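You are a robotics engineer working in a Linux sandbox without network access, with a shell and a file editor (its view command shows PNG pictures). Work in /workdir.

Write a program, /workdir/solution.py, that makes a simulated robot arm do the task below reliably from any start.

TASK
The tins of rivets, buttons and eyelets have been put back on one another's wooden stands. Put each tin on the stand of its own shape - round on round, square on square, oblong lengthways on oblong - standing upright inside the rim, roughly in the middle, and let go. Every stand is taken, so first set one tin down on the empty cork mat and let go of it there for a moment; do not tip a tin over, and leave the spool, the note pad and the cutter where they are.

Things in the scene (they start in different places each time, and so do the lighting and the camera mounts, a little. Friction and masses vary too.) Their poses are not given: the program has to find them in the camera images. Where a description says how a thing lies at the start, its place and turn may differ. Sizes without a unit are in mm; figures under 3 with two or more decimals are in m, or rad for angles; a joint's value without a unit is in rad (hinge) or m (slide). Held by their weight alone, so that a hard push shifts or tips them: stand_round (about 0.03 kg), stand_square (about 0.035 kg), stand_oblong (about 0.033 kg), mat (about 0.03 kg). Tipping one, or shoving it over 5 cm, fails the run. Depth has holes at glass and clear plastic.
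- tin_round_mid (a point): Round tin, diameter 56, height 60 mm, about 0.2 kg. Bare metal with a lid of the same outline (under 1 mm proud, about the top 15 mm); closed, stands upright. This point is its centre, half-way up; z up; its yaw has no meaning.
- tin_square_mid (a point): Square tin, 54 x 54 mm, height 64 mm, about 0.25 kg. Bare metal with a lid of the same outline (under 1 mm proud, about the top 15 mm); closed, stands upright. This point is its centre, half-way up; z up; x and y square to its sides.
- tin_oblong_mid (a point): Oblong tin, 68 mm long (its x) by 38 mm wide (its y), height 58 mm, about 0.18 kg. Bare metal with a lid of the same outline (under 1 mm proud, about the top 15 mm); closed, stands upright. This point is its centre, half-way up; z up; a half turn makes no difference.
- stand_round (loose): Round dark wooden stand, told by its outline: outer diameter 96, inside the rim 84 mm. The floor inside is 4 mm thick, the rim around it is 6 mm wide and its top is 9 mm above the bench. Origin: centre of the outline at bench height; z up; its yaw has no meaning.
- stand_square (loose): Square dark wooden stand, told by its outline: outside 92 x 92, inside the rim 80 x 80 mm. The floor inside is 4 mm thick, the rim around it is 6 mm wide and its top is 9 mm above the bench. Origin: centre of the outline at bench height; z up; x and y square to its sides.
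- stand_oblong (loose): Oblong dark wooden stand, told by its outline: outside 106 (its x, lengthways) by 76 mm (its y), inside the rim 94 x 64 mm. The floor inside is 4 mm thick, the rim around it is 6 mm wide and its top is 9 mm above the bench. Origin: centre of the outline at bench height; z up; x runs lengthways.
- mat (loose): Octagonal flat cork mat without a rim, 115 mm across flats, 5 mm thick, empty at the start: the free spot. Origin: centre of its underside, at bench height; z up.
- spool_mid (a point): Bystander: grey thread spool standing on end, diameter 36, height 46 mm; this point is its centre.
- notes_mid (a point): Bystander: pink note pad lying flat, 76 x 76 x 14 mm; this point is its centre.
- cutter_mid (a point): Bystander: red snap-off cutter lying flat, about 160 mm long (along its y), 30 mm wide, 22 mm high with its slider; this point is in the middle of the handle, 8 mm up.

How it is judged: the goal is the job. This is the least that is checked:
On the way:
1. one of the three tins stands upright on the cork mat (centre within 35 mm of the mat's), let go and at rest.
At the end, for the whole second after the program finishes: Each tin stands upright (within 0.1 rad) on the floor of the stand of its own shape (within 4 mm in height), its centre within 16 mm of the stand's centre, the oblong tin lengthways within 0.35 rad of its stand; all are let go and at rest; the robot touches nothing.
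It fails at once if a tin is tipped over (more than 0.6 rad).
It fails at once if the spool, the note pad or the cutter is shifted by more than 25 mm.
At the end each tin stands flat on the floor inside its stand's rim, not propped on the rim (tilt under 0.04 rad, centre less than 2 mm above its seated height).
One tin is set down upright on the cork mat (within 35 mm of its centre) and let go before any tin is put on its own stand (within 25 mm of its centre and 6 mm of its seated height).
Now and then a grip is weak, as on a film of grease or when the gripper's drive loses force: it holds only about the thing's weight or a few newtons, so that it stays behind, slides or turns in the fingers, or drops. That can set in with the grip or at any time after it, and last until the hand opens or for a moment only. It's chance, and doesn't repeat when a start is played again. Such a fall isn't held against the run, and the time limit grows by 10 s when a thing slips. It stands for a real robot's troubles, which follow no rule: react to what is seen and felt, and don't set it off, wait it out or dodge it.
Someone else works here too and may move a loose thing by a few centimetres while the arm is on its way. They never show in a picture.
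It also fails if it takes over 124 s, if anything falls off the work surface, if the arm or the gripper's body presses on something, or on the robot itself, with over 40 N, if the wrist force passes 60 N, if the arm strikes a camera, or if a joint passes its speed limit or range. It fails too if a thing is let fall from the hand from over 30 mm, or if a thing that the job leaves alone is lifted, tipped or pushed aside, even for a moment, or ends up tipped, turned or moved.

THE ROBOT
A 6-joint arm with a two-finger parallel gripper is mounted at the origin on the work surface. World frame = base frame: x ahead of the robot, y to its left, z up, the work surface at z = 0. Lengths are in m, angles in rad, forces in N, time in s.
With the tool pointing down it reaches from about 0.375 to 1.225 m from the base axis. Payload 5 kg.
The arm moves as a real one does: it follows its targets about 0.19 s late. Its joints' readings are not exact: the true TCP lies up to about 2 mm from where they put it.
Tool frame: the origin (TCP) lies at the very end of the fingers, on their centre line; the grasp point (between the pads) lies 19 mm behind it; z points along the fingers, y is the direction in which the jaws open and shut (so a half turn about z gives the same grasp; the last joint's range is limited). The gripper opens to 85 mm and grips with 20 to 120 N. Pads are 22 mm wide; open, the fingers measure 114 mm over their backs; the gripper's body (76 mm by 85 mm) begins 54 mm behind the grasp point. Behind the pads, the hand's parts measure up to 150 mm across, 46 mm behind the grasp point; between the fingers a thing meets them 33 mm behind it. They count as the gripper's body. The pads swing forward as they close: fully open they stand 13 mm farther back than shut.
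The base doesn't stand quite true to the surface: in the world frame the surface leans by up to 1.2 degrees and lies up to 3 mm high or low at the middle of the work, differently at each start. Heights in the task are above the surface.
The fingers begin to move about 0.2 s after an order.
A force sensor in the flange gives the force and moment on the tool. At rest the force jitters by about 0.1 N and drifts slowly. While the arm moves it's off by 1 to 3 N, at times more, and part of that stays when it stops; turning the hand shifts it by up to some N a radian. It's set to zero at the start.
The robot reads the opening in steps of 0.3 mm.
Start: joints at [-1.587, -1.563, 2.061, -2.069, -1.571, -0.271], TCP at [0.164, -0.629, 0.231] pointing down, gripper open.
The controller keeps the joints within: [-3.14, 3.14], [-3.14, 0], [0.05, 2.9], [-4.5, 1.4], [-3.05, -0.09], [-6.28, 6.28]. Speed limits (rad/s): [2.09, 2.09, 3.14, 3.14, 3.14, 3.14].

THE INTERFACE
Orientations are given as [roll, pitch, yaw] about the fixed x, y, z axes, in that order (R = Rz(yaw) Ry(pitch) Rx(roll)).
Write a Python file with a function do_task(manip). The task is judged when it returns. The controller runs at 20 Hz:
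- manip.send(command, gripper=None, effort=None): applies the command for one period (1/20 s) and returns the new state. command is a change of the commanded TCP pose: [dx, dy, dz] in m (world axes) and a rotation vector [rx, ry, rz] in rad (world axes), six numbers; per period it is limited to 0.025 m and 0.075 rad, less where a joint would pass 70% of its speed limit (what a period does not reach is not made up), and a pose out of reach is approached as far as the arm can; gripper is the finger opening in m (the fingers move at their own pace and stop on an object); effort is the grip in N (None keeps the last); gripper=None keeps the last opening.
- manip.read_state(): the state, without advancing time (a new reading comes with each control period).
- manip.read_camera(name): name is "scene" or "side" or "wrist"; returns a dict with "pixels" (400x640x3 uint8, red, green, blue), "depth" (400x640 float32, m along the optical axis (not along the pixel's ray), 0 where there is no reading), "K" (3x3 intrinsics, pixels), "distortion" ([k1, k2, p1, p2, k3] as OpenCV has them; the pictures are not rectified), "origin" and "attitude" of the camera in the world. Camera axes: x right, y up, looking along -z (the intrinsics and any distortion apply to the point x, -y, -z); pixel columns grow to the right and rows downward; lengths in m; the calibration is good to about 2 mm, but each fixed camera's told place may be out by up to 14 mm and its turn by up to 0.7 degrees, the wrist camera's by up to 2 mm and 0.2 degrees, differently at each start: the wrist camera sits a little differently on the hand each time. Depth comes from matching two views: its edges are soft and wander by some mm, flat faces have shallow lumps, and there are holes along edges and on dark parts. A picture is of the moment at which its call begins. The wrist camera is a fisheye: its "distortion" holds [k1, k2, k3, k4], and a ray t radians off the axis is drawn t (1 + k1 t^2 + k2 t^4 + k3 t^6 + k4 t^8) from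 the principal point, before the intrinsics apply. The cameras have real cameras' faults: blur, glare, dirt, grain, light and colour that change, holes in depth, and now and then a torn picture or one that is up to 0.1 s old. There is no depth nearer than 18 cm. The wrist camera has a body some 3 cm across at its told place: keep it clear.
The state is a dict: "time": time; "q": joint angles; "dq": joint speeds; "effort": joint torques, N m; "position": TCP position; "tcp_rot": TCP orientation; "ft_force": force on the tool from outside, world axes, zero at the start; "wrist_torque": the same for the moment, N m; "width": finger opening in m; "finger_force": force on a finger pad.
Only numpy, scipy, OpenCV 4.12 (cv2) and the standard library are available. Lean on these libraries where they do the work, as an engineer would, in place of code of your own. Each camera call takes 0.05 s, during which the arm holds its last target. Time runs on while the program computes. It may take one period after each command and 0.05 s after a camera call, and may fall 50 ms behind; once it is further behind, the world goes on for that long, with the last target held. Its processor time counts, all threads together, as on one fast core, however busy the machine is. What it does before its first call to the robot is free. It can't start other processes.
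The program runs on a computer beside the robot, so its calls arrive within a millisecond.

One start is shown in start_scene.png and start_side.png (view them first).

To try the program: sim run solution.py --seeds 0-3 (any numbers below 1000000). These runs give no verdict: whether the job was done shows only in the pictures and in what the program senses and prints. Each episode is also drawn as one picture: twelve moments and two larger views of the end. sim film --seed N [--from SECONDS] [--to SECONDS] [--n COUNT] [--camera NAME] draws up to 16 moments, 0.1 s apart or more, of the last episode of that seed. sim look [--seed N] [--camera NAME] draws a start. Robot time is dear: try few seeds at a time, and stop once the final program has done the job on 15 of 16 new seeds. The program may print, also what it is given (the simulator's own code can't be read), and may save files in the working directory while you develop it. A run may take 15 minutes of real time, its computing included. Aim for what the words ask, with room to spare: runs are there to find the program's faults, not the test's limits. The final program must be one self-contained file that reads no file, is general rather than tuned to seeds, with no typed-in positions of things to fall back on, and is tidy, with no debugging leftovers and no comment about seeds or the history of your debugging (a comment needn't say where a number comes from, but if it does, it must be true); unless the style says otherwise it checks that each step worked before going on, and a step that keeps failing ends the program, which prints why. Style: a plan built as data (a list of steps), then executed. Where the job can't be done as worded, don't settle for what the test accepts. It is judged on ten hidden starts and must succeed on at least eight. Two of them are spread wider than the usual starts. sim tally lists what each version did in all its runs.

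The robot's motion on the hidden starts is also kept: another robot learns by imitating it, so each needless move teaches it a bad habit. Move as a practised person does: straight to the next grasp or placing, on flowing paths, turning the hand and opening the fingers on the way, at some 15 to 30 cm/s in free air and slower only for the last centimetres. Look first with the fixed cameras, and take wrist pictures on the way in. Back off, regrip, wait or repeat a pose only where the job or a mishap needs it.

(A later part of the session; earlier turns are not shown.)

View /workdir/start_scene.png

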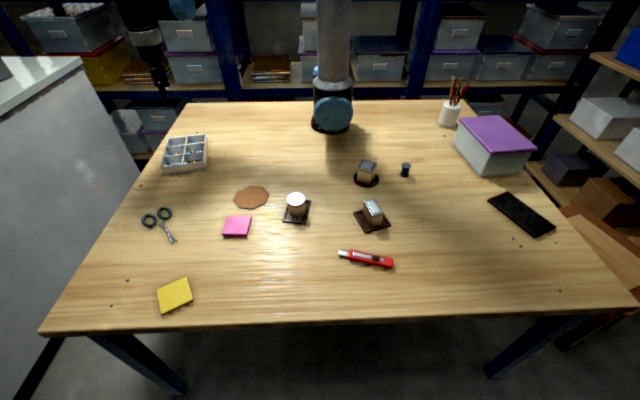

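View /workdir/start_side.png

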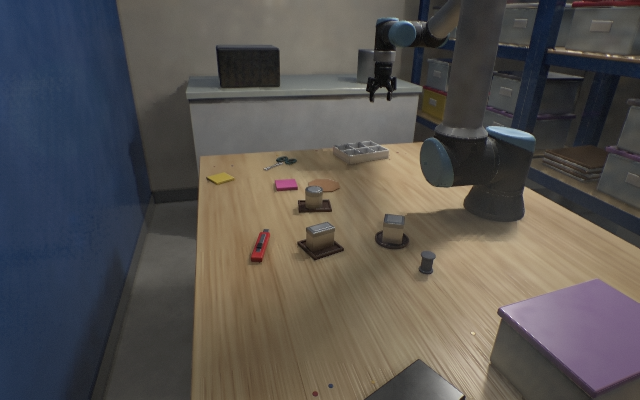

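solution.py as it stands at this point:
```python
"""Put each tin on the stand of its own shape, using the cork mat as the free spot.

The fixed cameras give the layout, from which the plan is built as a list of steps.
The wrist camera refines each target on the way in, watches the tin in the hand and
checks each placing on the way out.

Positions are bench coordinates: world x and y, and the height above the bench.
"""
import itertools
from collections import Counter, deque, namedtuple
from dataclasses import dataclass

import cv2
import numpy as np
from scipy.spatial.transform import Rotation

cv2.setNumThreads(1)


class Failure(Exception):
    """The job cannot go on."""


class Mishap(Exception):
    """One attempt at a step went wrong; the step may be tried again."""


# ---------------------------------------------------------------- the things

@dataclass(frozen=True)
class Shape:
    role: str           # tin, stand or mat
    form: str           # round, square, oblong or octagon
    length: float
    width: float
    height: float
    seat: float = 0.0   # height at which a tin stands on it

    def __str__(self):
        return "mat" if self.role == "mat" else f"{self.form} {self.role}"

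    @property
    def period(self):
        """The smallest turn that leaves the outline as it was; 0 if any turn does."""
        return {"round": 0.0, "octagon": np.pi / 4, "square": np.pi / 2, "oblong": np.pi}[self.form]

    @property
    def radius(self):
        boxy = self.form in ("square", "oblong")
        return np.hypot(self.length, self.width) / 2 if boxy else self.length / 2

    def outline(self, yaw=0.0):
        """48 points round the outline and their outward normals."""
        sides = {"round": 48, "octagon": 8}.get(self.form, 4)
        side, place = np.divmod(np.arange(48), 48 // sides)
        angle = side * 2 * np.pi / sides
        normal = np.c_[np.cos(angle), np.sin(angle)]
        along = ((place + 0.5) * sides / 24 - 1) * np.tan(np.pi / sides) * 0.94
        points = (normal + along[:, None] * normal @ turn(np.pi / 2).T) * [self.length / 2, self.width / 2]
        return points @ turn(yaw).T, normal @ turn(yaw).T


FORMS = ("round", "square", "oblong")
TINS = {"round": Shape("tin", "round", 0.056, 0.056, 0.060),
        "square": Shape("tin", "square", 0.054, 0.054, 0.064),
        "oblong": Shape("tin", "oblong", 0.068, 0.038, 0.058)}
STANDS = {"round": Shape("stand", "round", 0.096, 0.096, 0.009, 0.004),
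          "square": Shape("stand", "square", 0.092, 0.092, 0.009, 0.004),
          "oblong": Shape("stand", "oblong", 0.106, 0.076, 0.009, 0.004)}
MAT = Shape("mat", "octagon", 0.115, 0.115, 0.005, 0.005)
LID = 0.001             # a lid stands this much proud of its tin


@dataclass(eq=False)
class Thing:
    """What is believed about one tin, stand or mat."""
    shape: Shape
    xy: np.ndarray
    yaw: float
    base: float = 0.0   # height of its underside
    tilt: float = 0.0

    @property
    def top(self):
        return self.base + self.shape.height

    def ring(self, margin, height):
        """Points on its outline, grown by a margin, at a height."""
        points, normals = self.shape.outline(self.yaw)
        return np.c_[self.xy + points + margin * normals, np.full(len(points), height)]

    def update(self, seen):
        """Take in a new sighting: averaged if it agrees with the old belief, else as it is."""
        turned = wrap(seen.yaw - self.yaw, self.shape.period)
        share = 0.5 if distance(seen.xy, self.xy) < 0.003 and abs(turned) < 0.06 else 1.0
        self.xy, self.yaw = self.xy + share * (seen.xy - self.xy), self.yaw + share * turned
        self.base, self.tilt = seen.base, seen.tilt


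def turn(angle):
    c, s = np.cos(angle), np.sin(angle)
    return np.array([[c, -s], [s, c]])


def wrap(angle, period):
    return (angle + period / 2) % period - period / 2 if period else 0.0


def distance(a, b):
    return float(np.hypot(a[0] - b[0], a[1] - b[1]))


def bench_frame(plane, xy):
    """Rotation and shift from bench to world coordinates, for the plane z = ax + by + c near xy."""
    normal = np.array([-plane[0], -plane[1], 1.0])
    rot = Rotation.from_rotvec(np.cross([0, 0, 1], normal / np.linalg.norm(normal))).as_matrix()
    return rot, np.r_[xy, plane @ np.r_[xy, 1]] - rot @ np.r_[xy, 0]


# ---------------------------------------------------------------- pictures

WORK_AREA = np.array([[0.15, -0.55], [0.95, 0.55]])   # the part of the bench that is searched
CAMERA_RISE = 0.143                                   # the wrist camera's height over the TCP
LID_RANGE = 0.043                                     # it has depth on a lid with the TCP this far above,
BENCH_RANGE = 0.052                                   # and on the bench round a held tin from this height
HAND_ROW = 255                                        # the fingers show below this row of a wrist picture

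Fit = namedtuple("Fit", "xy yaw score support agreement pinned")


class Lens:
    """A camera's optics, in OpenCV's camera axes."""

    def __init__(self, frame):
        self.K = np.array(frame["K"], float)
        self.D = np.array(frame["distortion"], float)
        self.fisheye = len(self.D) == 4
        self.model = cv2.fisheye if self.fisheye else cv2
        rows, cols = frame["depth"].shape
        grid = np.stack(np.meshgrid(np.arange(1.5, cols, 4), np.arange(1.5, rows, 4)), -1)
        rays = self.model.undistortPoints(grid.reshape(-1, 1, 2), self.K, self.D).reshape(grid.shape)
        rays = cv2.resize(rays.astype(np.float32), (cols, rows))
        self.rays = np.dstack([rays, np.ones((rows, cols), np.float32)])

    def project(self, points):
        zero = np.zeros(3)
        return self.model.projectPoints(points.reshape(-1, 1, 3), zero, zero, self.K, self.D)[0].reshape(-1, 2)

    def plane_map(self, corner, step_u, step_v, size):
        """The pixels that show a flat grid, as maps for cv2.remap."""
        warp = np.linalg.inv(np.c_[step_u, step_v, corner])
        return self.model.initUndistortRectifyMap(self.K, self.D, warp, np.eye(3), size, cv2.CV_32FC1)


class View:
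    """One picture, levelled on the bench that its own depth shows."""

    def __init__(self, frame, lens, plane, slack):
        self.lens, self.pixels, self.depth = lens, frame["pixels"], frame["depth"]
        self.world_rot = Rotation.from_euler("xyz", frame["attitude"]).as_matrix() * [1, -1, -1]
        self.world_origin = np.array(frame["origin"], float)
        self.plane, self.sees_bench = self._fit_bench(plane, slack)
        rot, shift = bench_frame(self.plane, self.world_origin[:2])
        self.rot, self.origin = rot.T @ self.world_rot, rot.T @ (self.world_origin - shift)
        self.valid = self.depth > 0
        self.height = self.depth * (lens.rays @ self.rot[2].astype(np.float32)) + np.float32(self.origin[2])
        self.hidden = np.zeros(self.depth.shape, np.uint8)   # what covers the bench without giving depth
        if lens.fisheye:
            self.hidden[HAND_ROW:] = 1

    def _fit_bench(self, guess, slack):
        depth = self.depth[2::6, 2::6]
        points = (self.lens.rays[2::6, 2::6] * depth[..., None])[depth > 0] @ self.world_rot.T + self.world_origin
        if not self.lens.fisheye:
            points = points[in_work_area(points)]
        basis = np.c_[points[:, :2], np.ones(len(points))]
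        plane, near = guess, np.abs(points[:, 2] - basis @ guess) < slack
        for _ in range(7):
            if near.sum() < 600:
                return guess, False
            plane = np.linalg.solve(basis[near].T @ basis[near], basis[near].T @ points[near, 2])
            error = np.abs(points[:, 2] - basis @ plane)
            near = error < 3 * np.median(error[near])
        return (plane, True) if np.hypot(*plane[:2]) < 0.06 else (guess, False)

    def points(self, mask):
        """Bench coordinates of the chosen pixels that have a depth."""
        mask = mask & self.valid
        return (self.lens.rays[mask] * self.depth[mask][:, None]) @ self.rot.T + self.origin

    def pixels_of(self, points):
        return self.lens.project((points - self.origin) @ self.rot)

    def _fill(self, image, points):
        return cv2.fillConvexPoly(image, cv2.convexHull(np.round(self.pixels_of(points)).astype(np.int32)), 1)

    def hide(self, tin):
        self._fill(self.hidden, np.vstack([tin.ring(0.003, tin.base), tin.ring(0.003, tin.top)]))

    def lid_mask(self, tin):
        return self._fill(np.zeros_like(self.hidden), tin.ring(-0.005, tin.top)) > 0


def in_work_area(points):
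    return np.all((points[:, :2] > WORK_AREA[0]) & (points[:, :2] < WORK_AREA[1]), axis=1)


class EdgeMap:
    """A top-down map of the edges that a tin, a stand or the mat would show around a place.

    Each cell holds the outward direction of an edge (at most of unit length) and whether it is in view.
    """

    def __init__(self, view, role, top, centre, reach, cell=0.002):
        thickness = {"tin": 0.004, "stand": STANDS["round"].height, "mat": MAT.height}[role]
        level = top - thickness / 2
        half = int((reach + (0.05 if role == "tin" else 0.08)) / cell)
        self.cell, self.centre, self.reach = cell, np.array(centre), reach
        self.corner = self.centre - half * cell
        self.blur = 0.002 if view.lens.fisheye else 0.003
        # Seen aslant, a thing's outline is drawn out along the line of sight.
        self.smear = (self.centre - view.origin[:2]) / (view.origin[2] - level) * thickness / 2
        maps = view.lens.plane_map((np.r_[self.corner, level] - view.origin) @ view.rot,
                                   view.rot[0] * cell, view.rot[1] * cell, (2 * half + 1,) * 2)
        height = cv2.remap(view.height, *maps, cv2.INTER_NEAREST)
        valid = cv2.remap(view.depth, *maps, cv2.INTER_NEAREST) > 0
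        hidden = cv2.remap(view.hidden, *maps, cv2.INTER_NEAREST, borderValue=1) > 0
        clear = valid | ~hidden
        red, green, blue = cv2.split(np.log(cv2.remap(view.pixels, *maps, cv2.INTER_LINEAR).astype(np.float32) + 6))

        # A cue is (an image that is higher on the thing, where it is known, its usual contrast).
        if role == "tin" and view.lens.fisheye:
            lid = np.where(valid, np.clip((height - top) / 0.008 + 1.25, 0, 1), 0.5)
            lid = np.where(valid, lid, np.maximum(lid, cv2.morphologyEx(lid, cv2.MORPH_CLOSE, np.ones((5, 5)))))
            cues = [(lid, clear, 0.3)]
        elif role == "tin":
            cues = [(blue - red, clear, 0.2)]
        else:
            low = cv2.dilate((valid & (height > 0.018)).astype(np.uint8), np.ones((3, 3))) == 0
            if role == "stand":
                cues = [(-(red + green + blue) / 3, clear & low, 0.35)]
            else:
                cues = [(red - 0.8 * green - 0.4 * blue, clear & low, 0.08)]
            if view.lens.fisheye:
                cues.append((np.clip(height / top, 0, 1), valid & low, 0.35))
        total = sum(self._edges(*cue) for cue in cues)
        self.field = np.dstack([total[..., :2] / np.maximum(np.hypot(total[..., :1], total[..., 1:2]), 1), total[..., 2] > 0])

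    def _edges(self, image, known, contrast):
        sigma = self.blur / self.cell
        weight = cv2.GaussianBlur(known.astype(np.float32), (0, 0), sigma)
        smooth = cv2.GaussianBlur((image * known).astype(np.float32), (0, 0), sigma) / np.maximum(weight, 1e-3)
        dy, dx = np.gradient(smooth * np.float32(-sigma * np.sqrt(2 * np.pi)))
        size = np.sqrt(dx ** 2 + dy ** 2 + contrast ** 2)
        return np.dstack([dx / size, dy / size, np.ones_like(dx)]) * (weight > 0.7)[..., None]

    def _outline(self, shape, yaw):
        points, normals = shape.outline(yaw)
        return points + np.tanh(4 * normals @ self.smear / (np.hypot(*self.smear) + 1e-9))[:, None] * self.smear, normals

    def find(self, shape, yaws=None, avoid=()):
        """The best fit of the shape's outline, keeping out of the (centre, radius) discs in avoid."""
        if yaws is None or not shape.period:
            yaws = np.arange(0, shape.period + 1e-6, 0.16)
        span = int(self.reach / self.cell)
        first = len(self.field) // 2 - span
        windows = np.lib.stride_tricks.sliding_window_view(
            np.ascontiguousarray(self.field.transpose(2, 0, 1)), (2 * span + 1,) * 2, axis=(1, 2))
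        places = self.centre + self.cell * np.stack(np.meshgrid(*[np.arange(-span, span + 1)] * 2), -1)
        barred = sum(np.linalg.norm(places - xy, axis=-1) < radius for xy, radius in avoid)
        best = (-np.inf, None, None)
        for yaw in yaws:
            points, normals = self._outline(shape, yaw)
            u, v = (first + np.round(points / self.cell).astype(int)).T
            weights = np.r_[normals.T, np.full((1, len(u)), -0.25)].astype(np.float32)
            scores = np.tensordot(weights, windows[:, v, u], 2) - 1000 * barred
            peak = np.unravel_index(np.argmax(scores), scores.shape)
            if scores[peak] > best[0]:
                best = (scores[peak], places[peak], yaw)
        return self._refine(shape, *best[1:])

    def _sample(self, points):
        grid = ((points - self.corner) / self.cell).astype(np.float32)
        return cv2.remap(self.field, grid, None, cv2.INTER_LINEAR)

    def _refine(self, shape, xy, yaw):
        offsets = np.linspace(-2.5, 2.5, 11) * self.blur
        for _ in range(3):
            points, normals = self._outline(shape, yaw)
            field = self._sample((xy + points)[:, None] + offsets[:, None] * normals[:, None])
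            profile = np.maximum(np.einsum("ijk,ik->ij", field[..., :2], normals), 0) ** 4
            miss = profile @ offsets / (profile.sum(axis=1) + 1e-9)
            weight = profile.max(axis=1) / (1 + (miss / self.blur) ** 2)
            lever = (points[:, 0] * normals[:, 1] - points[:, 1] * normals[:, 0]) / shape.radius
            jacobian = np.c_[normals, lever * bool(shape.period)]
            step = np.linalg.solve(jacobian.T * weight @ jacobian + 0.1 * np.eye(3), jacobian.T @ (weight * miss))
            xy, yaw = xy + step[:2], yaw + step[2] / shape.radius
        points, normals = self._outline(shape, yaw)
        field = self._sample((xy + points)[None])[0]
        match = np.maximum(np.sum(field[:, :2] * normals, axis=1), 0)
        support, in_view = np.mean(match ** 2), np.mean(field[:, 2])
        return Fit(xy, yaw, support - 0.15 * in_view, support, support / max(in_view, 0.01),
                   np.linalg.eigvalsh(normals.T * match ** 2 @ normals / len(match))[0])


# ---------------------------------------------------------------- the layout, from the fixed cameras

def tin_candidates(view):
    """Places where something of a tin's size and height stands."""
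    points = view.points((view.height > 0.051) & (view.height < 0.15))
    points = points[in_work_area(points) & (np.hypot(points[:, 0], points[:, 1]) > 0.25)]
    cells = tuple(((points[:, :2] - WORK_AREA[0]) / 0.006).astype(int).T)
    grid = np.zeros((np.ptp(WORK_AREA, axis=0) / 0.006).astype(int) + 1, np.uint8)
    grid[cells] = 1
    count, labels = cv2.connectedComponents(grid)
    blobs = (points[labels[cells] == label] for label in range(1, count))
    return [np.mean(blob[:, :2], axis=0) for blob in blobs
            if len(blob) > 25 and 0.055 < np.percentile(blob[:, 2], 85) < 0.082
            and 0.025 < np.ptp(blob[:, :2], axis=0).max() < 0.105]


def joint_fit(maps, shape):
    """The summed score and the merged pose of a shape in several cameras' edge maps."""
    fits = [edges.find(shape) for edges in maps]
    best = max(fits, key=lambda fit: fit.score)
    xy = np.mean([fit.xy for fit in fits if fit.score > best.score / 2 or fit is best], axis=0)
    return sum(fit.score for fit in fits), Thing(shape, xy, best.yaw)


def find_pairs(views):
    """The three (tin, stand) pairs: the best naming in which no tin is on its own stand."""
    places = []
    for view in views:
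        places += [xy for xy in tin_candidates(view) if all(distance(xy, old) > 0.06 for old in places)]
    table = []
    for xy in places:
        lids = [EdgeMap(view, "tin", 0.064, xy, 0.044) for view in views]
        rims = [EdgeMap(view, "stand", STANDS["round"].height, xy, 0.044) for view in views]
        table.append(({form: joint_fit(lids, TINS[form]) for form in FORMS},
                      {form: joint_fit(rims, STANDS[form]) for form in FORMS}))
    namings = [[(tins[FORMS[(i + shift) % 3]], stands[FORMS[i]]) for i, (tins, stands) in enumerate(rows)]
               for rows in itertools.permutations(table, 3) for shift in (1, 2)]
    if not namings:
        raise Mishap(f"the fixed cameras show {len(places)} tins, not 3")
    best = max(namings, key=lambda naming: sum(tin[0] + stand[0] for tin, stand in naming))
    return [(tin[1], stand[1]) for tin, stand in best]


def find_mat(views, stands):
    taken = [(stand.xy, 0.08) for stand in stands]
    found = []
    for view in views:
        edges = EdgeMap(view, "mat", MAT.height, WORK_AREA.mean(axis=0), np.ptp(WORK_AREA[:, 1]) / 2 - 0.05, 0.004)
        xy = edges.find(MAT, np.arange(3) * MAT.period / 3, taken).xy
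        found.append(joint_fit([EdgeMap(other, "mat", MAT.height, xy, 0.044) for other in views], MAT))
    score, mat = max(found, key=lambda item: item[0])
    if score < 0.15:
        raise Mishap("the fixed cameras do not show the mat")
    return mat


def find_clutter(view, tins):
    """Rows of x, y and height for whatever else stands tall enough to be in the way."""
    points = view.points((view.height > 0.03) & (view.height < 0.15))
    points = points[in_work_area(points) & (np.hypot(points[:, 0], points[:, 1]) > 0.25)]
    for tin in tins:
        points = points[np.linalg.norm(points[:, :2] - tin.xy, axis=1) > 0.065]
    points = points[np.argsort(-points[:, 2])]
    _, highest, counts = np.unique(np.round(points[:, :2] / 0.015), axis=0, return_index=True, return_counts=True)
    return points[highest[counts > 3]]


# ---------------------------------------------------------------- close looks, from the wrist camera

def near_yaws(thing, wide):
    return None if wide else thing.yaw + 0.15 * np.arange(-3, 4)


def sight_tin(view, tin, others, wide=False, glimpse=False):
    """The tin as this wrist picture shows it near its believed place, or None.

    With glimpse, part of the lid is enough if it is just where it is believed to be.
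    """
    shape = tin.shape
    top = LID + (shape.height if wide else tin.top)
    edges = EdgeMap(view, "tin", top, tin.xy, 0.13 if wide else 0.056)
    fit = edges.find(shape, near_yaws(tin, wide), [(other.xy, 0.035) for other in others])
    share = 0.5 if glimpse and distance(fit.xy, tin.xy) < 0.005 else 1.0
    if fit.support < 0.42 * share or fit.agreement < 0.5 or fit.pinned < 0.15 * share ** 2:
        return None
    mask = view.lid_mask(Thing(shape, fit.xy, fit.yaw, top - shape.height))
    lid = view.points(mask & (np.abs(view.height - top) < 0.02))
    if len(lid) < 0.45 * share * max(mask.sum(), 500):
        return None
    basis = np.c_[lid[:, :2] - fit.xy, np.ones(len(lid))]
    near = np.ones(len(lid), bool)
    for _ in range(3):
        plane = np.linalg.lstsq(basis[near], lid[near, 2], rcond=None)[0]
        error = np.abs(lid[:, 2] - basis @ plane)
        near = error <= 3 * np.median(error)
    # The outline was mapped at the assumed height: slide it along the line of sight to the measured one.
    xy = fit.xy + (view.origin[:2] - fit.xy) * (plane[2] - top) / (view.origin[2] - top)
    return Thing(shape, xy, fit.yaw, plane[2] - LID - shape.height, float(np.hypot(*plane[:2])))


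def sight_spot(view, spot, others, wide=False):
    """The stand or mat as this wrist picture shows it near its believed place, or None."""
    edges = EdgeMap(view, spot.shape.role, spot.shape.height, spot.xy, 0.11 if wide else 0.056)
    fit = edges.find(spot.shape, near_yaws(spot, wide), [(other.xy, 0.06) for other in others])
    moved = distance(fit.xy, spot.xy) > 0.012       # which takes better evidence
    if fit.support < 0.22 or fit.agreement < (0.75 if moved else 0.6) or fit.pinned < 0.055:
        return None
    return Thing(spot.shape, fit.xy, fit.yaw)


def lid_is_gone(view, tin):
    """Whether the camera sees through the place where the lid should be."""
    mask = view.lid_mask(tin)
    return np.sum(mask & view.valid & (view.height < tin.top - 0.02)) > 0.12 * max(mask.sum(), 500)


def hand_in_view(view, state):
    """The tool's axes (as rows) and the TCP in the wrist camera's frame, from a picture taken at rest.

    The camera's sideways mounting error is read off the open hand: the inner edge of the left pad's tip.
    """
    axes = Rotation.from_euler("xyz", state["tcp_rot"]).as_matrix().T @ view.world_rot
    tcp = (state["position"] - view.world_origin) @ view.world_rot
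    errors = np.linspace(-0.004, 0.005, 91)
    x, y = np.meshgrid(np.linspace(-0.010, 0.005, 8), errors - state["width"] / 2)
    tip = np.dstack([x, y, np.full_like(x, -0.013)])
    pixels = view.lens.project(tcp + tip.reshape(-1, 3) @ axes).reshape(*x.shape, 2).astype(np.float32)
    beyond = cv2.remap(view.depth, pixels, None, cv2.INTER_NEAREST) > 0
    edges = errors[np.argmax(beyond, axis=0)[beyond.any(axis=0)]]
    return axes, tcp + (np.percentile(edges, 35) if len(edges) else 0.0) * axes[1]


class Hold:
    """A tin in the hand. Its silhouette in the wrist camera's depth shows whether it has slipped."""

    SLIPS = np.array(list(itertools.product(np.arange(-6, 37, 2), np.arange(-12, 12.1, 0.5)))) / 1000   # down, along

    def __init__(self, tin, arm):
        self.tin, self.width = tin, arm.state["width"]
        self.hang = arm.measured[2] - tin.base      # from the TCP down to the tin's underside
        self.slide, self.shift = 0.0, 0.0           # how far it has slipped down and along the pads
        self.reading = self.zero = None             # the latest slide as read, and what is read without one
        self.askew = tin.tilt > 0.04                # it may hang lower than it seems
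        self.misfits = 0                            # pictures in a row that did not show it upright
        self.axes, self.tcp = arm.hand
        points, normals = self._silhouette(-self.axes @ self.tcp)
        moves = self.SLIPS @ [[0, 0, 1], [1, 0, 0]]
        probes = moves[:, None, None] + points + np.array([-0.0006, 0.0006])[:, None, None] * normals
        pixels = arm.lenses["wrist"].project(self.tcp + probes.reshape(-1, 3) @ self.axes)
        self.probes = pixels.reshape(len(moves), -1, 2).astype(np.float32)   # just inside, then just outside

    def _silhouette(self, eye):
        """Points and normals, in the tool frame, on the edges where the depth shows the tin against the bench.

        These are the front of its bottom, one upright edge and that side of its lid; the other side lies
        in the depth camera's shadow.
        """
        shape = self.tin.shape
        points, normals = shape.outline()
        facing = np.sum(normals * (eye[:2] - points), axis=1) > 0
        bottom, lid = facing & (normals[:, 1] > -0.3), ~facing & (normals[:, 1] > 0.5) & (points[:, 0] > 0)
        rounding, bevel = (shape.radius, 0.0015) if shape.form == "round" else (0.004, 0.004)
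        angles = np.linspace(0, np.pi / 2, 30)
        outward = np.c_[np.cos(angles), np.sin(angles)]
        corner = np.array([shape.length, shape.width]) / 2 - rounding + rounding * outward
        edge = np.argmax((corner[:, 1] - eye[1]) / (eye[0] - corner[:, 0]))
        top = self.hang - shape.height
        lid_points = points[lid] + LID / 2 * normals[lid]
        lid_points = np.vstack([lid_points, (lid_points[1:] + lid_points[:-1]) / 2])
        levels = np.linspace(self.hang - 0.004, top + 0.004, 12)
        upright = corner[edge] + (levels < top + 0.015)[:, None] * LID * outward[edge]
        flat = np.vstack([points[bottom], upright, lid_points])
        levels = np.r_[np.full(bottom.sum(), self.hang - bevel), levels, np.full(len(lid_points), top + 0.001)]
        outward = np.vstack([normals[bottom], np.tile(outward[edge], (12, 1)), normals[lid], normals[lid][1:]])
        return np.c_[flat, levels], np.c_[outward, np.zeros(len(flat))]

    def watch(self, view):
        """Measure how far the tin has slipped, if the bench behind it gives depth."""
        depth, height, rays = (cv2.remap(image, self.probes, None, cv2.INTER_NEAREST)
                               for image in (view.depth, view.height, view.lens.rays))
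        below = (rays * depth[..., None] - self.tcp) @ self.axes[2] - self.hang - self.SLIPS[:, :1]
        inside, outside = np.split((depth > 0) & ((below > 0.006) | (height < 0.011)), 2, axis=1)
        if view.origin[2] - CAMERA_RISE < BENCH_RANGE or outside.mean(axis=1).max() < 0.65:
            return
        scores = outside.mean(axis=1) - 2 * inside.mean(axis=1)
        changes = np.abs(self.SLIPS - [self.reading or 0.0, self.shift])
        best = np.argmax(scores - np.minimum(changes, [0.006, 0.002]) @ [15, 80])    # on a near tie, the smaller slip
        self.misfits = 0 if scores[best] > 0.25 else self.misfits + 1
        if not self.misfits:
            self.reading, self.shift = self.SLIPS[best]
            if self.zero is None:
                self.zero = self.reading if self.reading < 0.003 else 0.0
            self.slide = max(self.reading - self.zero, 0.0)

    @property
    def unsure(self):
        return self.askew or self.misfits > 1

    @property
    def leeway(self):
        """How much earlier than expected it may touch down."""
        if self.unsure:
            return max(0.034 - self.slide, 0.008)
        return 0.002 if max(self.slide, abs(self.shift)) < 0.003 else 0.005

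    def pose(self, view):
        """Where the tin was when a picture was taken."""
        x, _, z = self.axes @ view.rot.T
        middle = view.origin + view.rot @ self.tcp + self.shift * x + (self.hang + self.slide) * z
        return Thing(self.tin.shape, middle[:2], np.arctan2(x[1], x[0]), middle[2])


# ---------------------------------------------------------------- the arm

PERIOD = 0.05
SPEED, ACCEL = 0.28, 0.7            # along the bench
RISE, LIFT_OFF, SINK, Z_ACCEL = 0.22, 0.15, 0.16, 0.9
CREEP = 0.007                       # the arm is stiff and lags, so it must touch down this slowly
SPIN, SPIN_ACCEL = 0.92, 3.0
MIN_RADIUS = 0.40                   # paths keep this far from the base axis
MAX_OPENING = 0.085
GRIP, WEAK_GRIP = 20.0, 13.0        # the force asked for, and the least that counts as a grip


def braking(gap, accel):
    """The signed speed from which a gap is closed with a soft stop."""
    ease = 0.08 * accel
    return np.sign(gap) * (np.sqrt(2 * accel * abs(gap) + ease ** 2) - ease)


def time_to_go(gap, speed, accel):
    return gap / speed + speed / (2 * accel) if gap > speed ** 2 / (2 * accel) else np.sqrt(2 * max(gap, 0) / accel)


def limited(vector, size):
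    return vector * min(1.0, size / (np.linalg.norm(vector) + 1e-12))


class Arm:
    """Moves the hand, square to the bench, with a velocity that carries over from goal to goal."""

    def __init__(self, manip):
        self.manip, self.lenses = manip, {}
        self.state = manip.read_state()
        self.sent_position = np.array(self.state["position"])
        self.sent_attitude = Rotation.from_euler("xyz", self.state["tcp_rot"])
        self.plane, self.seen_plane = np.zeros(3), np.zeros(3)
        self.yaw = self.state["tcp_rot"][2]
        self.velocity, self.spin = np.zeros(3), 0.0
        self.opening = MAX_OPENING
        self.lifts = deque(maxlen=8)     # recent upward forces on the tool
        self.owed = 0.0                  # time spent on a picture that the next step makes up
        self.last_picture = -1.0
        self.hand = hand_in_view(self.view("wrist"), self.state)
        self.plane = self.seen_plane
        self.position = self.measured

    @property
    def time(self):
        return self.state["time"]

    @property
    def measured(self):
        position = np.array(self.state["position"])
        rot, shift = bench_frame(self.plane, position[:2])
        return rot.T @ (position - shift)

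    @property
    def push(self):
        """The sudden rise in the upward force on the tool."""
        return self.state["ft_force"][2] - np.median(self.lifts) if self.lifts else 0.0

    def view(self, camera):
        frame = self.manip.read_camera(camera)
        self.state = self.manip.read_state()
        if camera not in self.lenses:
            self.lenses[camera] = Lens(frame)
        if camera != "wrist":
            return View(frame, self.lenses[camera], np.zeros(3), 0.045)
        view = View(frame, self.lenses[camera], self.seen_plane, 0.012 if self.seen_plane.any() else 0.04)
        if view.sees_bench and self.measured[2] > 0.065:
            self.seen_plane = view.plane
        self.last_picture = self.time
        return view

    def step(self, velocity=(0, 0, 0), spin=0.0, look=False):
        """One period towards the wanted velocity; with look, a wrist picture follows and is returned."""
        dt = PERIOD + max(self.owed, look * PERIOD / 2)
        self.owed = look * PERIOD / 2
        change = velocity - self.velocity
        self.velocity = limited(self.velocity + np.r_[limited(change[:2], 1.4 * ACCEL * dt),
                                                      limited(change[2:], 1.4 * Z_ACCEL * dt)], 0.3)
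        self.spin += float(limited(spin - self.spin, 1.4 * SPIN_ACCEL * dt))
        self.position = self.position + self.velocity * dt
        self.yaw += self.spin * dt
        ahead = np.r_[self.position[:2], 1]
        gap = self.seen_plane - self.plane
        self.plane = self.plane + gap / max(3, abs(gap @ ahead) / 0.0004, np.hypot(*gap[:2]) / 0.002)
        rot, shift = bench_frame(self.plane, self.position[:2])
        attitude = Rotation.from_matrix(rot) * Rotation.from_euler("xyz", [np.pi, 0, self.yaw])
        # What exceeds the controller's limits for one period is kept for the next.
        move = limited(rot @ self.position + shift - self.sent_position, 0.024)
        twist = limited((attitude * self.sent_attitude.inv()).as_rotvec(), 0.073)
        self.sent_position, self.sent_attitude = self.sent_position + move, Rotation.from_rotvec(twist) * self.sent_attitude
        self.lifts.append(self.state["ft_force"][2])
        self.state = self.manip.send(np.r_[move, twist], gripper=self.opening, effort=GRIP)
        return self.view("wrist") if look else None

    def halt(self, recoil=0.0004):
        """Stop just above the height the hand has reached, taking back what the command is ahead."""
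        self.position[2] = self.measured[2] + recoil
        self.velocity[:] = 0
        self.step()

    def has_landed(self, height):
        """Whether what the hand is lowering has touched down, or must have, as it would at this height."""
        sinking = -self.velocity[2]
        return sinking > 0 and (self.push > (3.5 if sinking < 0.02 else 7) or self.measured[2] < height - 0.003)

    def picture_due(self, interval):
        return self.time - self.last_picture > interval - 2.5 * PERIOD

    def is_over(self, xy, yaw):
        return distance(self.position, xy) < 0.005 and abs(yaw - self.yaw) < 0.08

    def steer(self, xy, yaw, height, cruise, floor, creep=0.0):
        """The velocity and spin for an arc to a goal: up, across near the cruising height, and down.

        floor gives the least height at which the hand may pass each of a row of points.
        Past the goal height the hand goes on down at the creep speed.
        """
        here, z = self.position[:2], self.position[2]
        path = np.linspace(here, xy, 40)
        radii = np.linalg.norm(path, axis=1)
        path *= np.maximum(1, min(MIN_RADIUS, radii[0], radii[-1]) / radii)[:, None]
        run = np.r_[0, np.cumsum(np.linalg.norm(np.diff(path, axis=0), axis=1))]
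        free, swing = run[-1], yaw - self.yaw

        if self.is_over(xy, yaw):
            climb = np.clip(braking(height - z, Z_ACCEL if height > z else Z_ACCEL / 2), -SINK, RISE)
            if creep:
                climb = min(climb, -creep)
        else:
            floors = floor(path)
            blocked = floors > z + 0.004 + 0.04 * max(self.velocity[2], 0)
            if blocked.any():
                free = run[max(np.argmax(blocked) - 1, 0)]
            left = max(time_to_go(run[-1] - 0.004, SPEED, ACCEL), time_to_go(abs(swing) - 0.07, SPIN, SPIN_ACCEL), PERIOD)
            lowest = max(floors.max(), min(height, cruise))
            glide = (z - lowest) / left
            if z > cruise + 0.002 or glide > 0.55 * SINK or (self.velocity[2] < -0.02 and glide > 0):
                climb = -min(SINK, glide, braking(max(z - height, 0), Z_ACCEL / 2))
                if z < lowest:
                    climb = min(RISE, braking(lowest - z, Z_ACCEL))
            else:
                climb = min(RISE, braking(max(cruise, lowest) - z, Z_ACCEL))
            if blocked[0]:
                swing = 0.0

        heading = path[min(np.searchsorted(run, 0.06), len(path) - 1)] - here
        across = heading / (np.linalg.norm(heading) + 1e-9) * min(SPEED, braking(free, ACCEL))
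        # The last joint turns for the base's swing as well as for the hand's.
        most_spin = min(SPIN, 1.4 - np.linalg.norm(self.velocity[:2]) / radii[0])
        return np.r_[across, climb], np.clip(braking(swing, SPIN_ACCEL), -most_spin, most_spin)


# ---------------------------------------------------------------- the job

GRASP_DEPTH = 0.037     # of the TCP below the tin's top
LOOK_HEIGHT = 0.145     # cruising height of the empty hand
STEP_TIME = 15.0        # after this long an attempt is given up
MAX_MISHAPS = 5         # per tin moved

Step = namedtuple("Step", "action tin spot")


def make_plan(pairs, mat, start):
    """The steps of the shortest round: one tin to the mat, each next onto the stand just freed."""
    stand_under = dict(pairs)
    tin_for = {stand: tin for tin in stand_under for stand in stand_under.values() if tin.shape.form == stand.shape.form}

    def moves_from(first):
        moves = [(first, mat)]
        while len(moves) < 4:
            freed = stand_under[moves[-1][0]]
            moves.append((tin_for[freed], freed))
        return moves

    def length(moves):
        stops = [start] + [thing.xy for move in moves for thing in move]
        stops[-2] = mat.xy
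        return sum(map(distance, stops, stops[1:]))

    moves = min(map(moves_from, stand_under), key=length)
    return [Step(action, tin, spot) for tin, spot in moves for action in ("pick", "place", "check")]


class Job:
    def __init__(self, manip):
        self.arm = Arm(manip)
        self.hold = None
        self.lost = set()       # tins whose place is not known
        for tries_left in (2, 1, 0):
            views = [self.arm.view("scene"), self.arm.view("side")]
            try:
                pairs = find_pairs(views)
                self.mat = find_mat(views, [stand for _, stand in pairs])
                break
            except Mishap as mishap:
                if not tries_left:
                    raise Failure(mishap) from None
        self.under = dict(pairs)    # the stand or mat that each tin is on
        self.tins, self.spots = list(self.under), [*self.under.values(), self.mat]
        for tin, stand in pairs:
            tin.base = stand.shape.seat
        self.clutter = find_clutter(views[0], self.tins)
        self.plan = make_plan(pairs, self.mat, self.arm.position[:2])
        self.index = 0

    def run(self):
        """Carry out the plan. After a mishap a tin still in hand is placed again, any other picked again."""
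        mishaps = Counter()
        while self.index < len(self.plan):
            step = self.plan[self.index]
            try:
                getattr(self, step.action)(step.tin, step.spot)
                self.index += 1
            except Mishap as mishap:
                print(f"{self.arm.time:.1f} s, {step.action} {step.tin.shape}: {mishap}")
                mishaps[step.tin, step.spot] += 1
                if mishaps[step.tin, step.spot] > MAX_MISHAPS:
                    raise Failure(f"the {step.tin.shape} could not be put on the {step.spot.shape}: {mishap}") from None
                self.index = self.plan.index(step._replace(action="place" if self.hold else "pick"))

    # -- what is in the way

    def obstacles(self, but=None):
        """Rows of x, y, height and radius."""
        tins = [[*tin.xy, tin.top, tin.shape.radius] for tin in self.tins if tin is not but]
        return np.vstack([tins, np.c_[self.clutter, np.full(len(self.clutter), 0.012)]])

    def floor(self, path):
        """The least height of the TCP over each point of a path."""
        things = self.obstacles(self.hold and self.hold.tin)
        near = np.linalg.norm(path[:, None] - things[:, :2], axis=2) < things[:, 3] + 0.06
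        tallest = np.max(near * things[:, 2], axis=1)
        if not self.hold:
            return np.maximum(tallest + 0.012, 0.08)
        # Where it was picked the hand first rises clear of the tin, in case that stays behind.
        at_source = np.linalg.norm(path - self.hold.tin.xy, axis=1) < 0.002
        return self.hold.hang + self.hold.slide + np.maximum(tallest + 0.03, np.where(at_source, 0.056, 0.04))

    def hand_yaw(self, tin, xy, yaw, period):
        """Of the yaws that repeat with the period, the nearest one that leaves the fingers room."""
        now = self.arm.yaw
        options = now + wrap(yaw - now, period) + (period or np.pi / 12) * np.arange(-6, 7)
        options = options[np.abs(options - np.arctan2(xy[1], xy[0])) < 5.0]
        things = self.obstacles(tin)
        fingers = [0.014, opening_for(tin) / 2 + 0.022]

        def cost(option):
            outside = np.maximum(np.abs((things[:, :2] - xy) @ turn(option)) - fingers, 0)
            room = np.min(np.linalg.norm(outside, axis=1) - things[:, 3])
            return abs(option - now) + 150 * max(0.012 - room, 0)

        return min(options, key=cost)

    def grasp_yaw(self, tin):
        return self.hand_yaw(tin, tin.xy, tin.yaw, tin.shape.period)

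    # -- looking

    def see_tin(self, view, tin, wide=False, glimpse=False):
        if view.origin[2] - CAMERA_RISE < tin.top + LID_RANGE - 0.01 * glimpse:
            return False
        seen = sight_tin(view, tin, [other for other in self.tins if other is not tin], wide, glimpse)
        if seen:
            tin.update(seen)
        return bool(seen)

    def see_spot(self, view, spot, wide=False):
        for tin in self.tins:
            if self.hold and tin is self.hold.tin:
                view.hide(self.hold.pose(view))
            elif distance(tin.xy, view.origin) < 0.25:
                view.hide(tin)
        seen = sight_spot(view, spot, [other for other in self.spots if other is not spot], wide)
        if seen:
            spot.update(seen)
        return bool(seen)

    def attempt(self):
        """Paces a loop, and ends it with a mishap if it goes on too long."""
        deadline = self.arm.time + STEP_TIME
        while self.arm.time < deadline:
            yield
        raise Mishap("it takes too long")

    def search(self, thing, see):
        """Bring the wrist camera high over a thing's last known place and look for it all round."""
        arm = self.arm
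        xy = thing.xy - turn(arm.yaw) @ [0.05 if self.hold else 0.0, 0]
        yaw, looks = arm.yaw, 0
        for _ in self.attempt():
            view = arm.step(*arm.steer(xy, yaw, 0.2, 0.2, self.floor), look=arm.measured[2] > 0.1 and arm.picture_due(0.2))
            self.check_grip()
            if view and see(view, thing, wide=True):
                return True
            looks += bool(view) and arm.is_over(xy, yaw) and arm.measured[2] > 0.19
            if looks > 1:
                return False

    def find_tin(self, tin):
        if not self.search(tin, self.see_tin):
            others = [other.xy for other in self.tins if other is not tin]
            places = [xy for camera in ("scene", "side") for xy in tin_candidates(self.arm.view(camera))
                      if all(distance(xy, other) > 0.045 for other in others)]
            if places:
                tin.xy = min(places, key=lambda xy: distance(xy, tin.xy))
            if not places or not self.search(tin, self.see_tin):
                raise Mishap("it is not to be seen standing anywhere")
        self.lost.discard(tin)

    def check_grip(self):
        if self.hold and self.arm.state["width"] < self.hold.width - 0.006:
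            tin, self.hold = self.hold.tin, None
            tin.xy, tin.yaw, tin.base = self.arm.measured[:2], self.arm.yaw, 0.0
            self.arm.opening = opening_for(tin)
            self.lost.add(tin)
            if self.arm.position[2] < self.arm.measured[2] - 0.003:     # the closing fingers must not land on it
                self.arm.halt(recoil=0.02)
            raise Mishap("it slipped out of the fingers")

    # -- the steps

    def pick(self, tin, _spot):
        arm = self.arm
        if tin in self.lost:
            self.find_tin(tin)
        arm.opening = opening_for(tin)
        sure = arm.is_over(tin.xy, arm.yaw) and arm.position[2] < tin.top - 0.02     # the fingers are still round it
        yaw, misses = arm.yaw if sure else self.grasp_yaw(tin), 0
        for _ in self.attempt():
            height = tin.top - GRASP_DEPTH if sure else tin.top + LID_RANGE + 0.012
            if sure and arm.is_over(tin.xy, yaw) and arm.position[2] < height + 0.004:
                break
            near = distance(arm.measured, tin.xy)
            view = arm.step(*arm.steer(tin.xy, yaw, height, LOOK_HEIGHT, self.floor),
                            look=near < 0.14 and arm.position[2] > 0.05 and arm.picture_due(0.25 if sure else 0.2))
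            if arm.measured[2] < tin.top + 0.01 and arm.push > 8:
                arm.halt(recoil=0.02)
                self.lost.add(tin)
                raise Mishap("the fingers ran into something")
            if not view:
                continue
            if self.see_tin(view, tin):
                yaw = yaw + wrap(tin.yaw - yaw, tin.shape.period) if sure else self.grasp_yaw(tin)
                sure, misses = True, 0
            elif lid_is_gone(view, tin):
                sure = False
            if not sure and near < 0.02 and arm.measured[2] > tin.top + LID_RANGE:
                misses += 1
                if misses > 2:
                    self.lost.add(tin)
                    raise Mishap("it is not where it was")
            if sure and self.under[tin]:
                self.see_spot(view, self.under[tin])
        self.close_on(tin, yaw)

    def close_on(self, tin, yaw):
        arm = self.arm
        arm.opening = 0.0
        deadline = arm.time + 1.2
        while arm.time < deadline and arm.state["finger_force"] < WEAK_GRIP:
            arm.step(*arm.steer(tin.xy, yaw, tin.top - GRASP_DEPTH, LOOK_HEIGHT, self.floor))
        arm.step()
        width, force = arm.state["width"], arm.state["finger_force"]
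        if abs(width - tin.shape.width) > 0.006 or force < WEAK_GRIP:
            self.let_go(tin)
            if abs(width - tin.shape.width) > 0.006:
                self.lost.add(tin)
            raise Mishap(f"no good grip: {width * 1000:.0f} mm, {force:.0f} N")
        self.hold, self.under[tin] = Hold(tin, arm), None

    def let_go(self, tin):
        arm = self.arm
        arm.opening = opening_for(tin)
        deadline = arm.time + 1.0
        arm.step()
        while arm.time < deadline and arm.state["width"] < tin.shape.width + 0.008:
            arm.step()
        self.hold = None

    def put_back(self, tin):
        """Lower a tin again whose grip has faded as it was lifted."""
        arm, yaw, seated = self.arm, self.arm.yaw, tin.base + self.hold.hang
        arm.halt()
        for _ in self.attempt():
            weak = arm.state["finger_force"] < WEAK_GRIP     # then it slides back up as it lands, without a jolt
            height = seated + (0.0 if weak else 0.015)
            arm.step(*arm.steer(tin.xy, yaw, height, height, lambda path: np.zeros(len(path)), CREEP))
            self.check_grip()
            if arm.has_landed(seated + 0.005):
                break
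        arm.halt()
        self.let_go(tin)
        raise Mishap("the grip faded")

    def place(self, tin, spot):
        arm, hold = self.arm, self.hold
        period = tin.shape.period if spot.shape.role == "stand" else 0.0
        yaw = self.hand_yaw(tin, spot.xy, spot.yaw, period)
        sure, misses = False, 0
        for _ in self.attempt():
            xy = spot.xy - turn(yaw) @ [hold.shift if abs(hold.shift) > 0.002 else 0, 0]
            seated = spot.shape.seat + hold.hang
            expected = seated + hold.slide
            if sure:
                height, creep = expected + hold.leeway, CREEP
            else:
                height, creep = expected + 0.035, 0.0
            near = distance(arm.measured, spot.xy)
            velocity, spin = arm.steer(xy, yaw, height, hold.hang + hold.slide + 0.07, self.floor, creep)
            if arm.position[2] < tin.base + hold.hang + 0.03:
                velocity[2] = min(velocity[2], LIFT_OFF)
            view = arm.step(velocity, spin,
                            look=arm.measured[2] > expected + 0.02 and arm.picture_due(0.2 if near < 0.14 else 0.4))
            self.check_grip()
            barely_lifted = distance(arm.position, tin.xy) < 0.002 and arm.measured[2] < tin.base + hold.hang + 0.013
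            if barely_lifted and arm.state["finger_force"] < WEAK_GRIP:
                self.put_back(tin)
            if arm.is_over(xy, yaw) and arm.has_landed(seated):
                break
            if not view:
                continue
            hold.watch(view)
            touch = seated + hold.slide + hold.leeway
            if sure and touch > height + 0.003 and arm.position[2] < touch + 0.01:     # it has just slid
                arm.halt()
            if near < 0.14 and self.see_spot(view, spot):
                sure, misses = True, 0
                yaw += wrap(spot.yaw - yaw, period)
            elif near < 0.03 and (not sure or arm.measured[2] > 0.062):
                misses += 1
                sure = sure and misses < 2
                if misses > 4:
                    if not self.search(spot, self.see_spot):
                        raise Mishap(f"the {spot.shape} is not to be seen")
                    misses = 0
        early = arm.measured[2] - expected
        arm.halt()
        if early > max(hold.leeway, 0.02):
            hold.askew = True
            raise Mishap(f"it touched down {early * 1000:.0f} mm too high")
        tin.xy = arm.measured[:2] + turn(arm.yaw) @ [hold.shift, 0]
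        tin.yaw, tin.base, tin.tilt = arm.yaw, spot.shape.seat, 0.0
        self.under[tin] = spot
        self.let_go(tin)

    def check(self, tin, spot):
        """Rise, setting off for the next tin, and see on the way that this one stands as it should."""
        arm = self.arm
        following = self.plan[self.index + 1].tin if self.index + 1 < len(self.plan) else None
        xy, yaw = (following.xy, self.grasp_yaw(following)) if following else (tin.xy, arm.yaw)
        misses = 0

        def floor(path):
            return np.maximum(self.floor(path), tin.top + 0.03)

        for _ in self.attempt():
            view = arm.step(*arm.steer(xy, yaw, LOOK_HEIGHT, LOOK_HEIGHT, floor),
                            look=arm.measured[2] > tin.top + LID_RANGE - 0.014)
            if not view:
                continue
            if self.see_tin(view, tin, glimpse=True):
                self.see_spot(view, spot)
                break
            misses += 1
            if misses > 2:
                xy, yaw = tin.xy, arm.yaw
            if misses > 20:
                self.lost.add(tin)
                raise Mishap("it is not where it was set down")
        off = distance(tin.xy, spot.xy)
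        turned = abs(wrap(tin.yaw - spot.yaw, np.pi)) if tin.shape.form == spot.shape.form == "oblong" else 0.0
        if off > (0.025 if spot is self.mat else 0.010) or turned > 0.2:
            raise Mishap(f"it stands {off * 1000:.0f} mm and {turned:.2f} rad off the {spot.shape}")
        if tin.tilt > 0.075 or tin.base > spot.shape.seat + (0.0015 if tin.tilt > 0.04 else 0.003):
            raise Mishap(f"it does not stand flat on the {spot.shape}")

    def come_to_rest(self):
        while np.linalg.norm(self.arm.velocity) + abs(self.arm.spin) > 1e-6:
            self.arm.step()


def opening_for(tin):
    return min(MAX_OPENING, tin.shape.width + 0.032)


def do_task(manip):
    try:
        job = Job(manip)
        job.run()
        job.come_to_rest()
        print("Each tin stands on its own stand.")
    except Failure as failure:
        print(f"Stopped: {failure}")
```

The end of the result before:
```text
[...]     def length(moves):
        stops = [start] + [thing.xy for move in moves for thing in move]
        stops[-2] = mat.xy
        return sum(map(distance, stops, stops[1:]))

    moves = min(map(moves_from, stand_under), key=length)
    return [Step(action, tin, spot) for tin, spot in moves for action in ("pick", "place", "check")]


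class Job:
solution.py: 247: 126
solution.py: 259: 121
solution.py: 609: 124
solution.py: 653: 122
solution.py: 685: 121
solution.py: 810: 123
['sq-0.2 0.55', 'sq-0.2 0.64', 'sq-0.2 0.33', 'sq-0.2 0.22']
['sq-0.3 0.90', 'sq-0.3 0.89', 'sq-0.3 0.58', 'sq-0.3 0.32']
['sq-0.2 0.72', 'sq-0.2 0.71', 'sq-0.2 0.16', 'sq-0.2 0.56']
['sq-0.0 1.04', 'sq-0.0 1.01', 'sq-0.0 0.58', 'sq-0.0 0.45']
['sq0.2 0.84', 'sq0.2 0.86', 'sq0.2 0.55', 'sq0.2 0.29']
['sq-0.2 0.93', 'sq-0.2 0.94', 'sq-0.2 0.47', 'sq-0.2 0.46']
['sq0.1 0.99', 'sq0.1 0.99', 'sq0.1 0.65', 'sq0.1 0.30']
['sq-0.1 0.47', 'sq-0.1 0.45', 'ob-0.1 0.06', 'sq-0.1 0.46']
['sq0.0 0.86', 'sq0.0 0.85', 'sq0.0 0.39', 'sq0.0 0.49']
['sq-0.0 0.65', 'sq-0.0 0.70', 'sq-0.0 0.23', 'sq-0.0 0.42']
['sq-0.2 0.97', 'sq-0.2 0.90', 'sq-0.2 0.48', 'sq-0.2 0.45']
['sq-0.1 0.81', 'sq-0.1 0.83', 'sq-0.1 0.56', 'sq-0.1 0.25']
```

```bash
cd /workdir; python3 - <<'E'
s=open('/workdir/solution.py').read()
def rep(a,b,n=1):
    global s
    assert s.count(a)>=1,a
    s=s.replace(a,b)
rep('''            self.seen_plane = view.plane
''','''            # The median of three, about the hand, outvotes a torn picture.
            self.planes.append(view.plane)
            xy = view.world_origin[:2]
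            *slope, level = np.median([[*plane[:2], plane @ np.r_[xy, 1]] for plane in self.planes], axis=0)
            self.seen_plane = np.r_[slope, level - xy @ slope]
''')
rep('''        self.plane, self.seen_plane = np.zeros(3), np.zeros(3)
''','''        self.planes = deque(maxlen=3)    # the bench as the latest wrist pictures showed it
        self.seen_plane = np.zeros(3)
        self.plane = np.zeros(3)         # the bench as the commands have it: eased towards seen_plane
''')
rep("0.012 if self.seen_plane.any() else 0.04","0.012 if self.planes else 0.04")
rep("self.lifts","self.forces"); rep("deque(maxlen=8)     #","deque(maxlen=8)    #")
rep('''            if sure and self.under[tin]:
                self.see_spot(view, self.under[tin])
''','''            spot = self.under[tin]
            if sure and spot:
                self.see_spot(view, spot)
                if distance(tin.xy, spot.xy) < 0.04:
                    tin.base, tin.tilt = spot.shape.seat, 0.0
''')
a=s.index("        misses = 0\n\n        def floor"); b=s.index("    def come_to_rest")
s=s[:a]+'''        misses = faults = 0

        def floor(path):
            return np.maximum(self.floor(path), tin.top + 0.03)

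        for _ in self.attempt():
            view = arm.step(*arm.steer(xy, yaw, LOOK_HEIGHT, LOOK_HEIGHT, floor),
                            look=arm.measured[2] > tin.top + LID_RANGE - 0.014)
            if not view:
                continue
            if self.see_tin(view, tin, glimpse=True):
                self.see_spot(view, spot)
                fault = placing_fault(tin, spot)
                if not fault:
                    return
                faults += 1
                if faults > 1:      # one picture alone may be torn
                    self.under[tin] = None
                    raise Mishap(fault)
            misses += 1
            if misses > 2:
                xy, yaw = tin.xy, arm.yaw
            if misses > 20:
                self.lost.add(tin)
                raise Mishap("it is not where it was set down")

'''+s[b:]
rep('''def opening_for(tin):
    return min(MAX_OPENING, tin.shape.width + 0.032)


''','')
rep('''class Job:
''','''def opening_for(tin):
    return min(MAX_OPENING, tin.shape.width + 0.032)


def placing_fault(tin, spot):
    """What is wrong with how a tin stands on a stand or the mat, or None."""
    off = distance(tin.xy, spot.xy)
    turned = abs(wrap(tin.yaw - spot.yaw, np.pi)) if tin.shape.form == spot.shape.form == "oblong" else 0.0
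    if off > (0.025 if spot.shape == MAT else 0.010) or turned > 0.2:
        return f"it stands {off * 1000:.0f} mm and {turned:.2f} rad off the {spot.shape}"
    if tin.tilt > 0.075 or tin.base > spot.shape.seat + (0.0015 if tin.tilt > 0.04 else 0.003):
        return f"it does not stand flat on the {spot.shape}"
    return None


class Job:
    """The beliefs about the scene, the plan, and the steps that the plan names."""

''')
rep('''    def find_tin(self, tin):
''','''    def find_tin(self, tin):
        """Look for a lost tin: with the wrist camera nearby, then where the fixed cameras show a stray one."""
        self.under[tin] = None
''')
rep('''    def pick(self, tin, _spot):
''','''    def pick(self, tin, _spot):
        """Go to the tin, sighting it on the way in, and grip it."""
''')
rep('''    def place(self, tin, spot):
''','''    def place(self, tin, spot):
        """Carry the tin to a stand or the mat, sighting that on the way in, touch down and let go."""
''')
rep('''Fit = namedtuple''','''# support: how much of the outline lies on edges; agreement: the same, of the part in view;
# pinned: how well those edges fix the place in the weakest direction.
Fit = namedtuple''')
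rep('''        self.field = np.dstack([total[..., :2] / np.maximum(np.hypot(total[..., :1], total[..., 1:2]), 1), total[..., 2] > 0])
''','''        strength = np.hypot(total[..., :1], total[..., 1:2])
        self.field = np.dstack([total[..., :2] / np.maximum(strength, 1), total[..., 2] > 0])
''')
rep('''        return points + np.tanh(4 * normals @ self.smear / (np.hypot(*self.smear) + 1e-9))[:, None] * self.smear, normals
''','''        far_side = np.tanh(4 * normals @ self.smear / (np.hypot(*self.smear) + 1e-9))
        return points + far_side[:, None] * self.smear, normals
''')
rep('''        self.sent_position, self.sent_attitude = self.sent_position + move, Rotation.from_rotvec(twist) * self.sent_attitude
''','''        self.sent_position = self.sent_position + move
        self.sent_attitude = Rotation.from_rotvec(twist) * self.sent_attitude
''')
rep("SPEED, ACCEL), time_to_go(abs","SPEED, ACCEL),\n                       time_to_go(abs")
rep("for stand in stand_under.values() if tin","for _, stand in pairs if tin")
rep("self.floor), look=arm.measured[2] > 0.1 and","self.floor),\n                            look=arm.measured[2] > 0.1 and")
rep("xy, yaw, 0.2, 0.2, self.floor","xy, yaw, SEARCH_HEIGHT, SEARCH_HEIGHT, self.floor")
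rep("arm.measured[2] > 0.19","arm.measured[2] > SEARCH_HEIGHT - 0.01")
rep("STEP_TIME = 15.0 ","SEARCH_HEIGHT = 0.2     # from which a lost thing is looked for\nSTEP_TIME = 15.0 ")
rep('''                self.index += 1
''','''                self.index += 1
                if step.action == "check":
                    off = distance(step.tin.xy, step.spot.xy)
                    print(f"{self.arm.time:.1f} s: {step.tin.shape} on {step.spot.shape}, {off * 1000:.0f} mm off")
''')
rep("    barely_lifted = ","    barely_lifted = ")
open('/workdir/solution.py','w').write(s)
E
awk 'length>120{print FNR": "length}' solution.py; rm -f data/r*.fr; sim run solution.py --seeds 100-107
```

```text
seed 100: ran (25.98 s, 0.23 s of it while the program computed)
  peaks (forces smoothed over 0.04 s; joint_speed as a share of its limit): {'wrist_N': 25.24, 'joint_speed': 0.45}
  printed:
    7.2 s: round tin on mat, 1 mm off
    12.8 s: oblong tin on oblong stand, 1 mm off
    19.1 s: square tin on square stand, 1 mm off
    24.6 s: round tin on round stand, 1 mm off
    Each tin stands on its own stand.
seed 101: ran (28.47 s, 0.27 s of it while the program computed)
  peaks (forces smoothed over 0.04 s; joint_speed as a share of its limit): {'wrist_N': 15.26, 'joint_speed': 0.33}
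  printed:
    8.3 s: round tin on mat, 0 mm off
    14.3 s: oblong tin on oblong stand, 2 mm off
    19.8 s: square tin on square stand, 2 mm off
    27.1 s: round tin on round stand, 1 mm off
    Each tin stands on its own stand.
seed 102: stopped at 12.92 s: the force at the wrist passed 60 N (12.92 s, 0.29 s of it while the program computed)
  peaks (forces smoothed over 0.04 s; joint_speed as a share of its limit): {'wrist_N': 62.03, 'joint_speed': 0.47}; upsets: ['mat was moved 26 mm at 6.9 s']
  printed:
    4.7 s, place round tin: the grip faded
    10.1 s: round tin on mat, 0 mm off
seed 103: ran (27.35 s, 0.3 s of it while the program computed)
  peaks (forces smoothed over 0.04 s; joint_speed as a share of its limit): {'wrist_N': 18.49, 'joint_speed': 0.33}; upsets: ['mat was moved 18 mm at 4.8 s']
  printed:
    7.7 s: square tin on mat, 1 mm off
    13.1 s: round tin on round stand, 1 mm off
    16.5 s, place oblong tin: the grip faded
    20.1 s: oblong tin on oblong stand, 1 mm off
    26.0 s: square tin on square stand, 1 mm off
    Each tin stands on its own stand.
seed 104: ran (27.13 s, 0.23 s of it while the program computed)
  peaks (forces smoothed over 0.04 s; joint_speed as a share of its limit): {'wrist_N': 23.06, 'joint_speed': 0.48}
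  printed:
    7.4 s: square tin on mat, 0 mm off
    13.3 s: round tin on round stand, 0 mm off
    18.7 s: oblong tin on oblong stand, 1 mm off
    25.7 s: square tin on square stand, 1 mm off
    Each tin stands on its own stand.
seed 105: ran (26.27 s, 0.27 s of it while the program computed)
  peaks (forces smoothed over 0.04 s; joint_speed as a share of its limit): {'wrist_N': 14.68, 'joint_speed': 0.4}; upsets: ['mat was moved 29 mm at 4.2 s']
  printed:
    6.9 s: oblong tin on mat, 1 mm off
    13.9 s: square tin on square stand, 2 mm off
    19.3 s: round tin on round stand, 3 mm off
    24.9 s: oblong tin on oblong stand, 1 mm off
    Each tin stands on its own stand.
seed 106: ran (28.14 s, 0.24 s of it while the program computed)
  peaks (forces smoothed over 0.04 s; joint_speed as a share of its limit): {'wrist_N': 20.48, 'joint_speed': 0.29}
  printed:
    7.1 s: square tin on mat, 1 mm off
    11.9 s: round tin on round stand, 1 mm off
    18.3 s: oblong tin on oblong stand, 1 mm off
    20.3 s, place square tin: it slipped out of the fingers
    26.8 s: square tin on square stand, 0 mm off
    Each tin stands on its own stand.
seed 107: ran (26.83 s, 0.28 s of it while the program computed)
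  peaks (forces smoothed over 0.04 s; joint_speed as a share of its limit): {'wrist_N': 20.4, 'joint_speed': 0.47}
  printed:
    7.2 s: oblong tin on mat, 1 mm off
    14.0 s: square tin on square stand, 2 mm off
    20.2 s: round tin on round stand, 1 mm off
    25.4 s: oblong tin on oblong stand, 1 mm off
    Each tin stands on its own stand.
seed 100 drawn, picture: /workdir/pics/film_47_100.png
seed 101 drawn, picture: /workdir/pics/film_47_101.png
seed 102 drawn, picture: /workdir/pics/film_47_102.png
seed 103 drawn, picture: /workdir/pics/film_47_103.png
seed 104 drawn, picture: /workdir/pics/film_47_104.png
seed 105 drawn, picture: /workdir/pics/film_47_105.png
seed 106 drawn, picture: /workdir/pics/film_47_106.png
seed 107 drawn, picture: /workdir/pics/film_47_107.png
8 run
```

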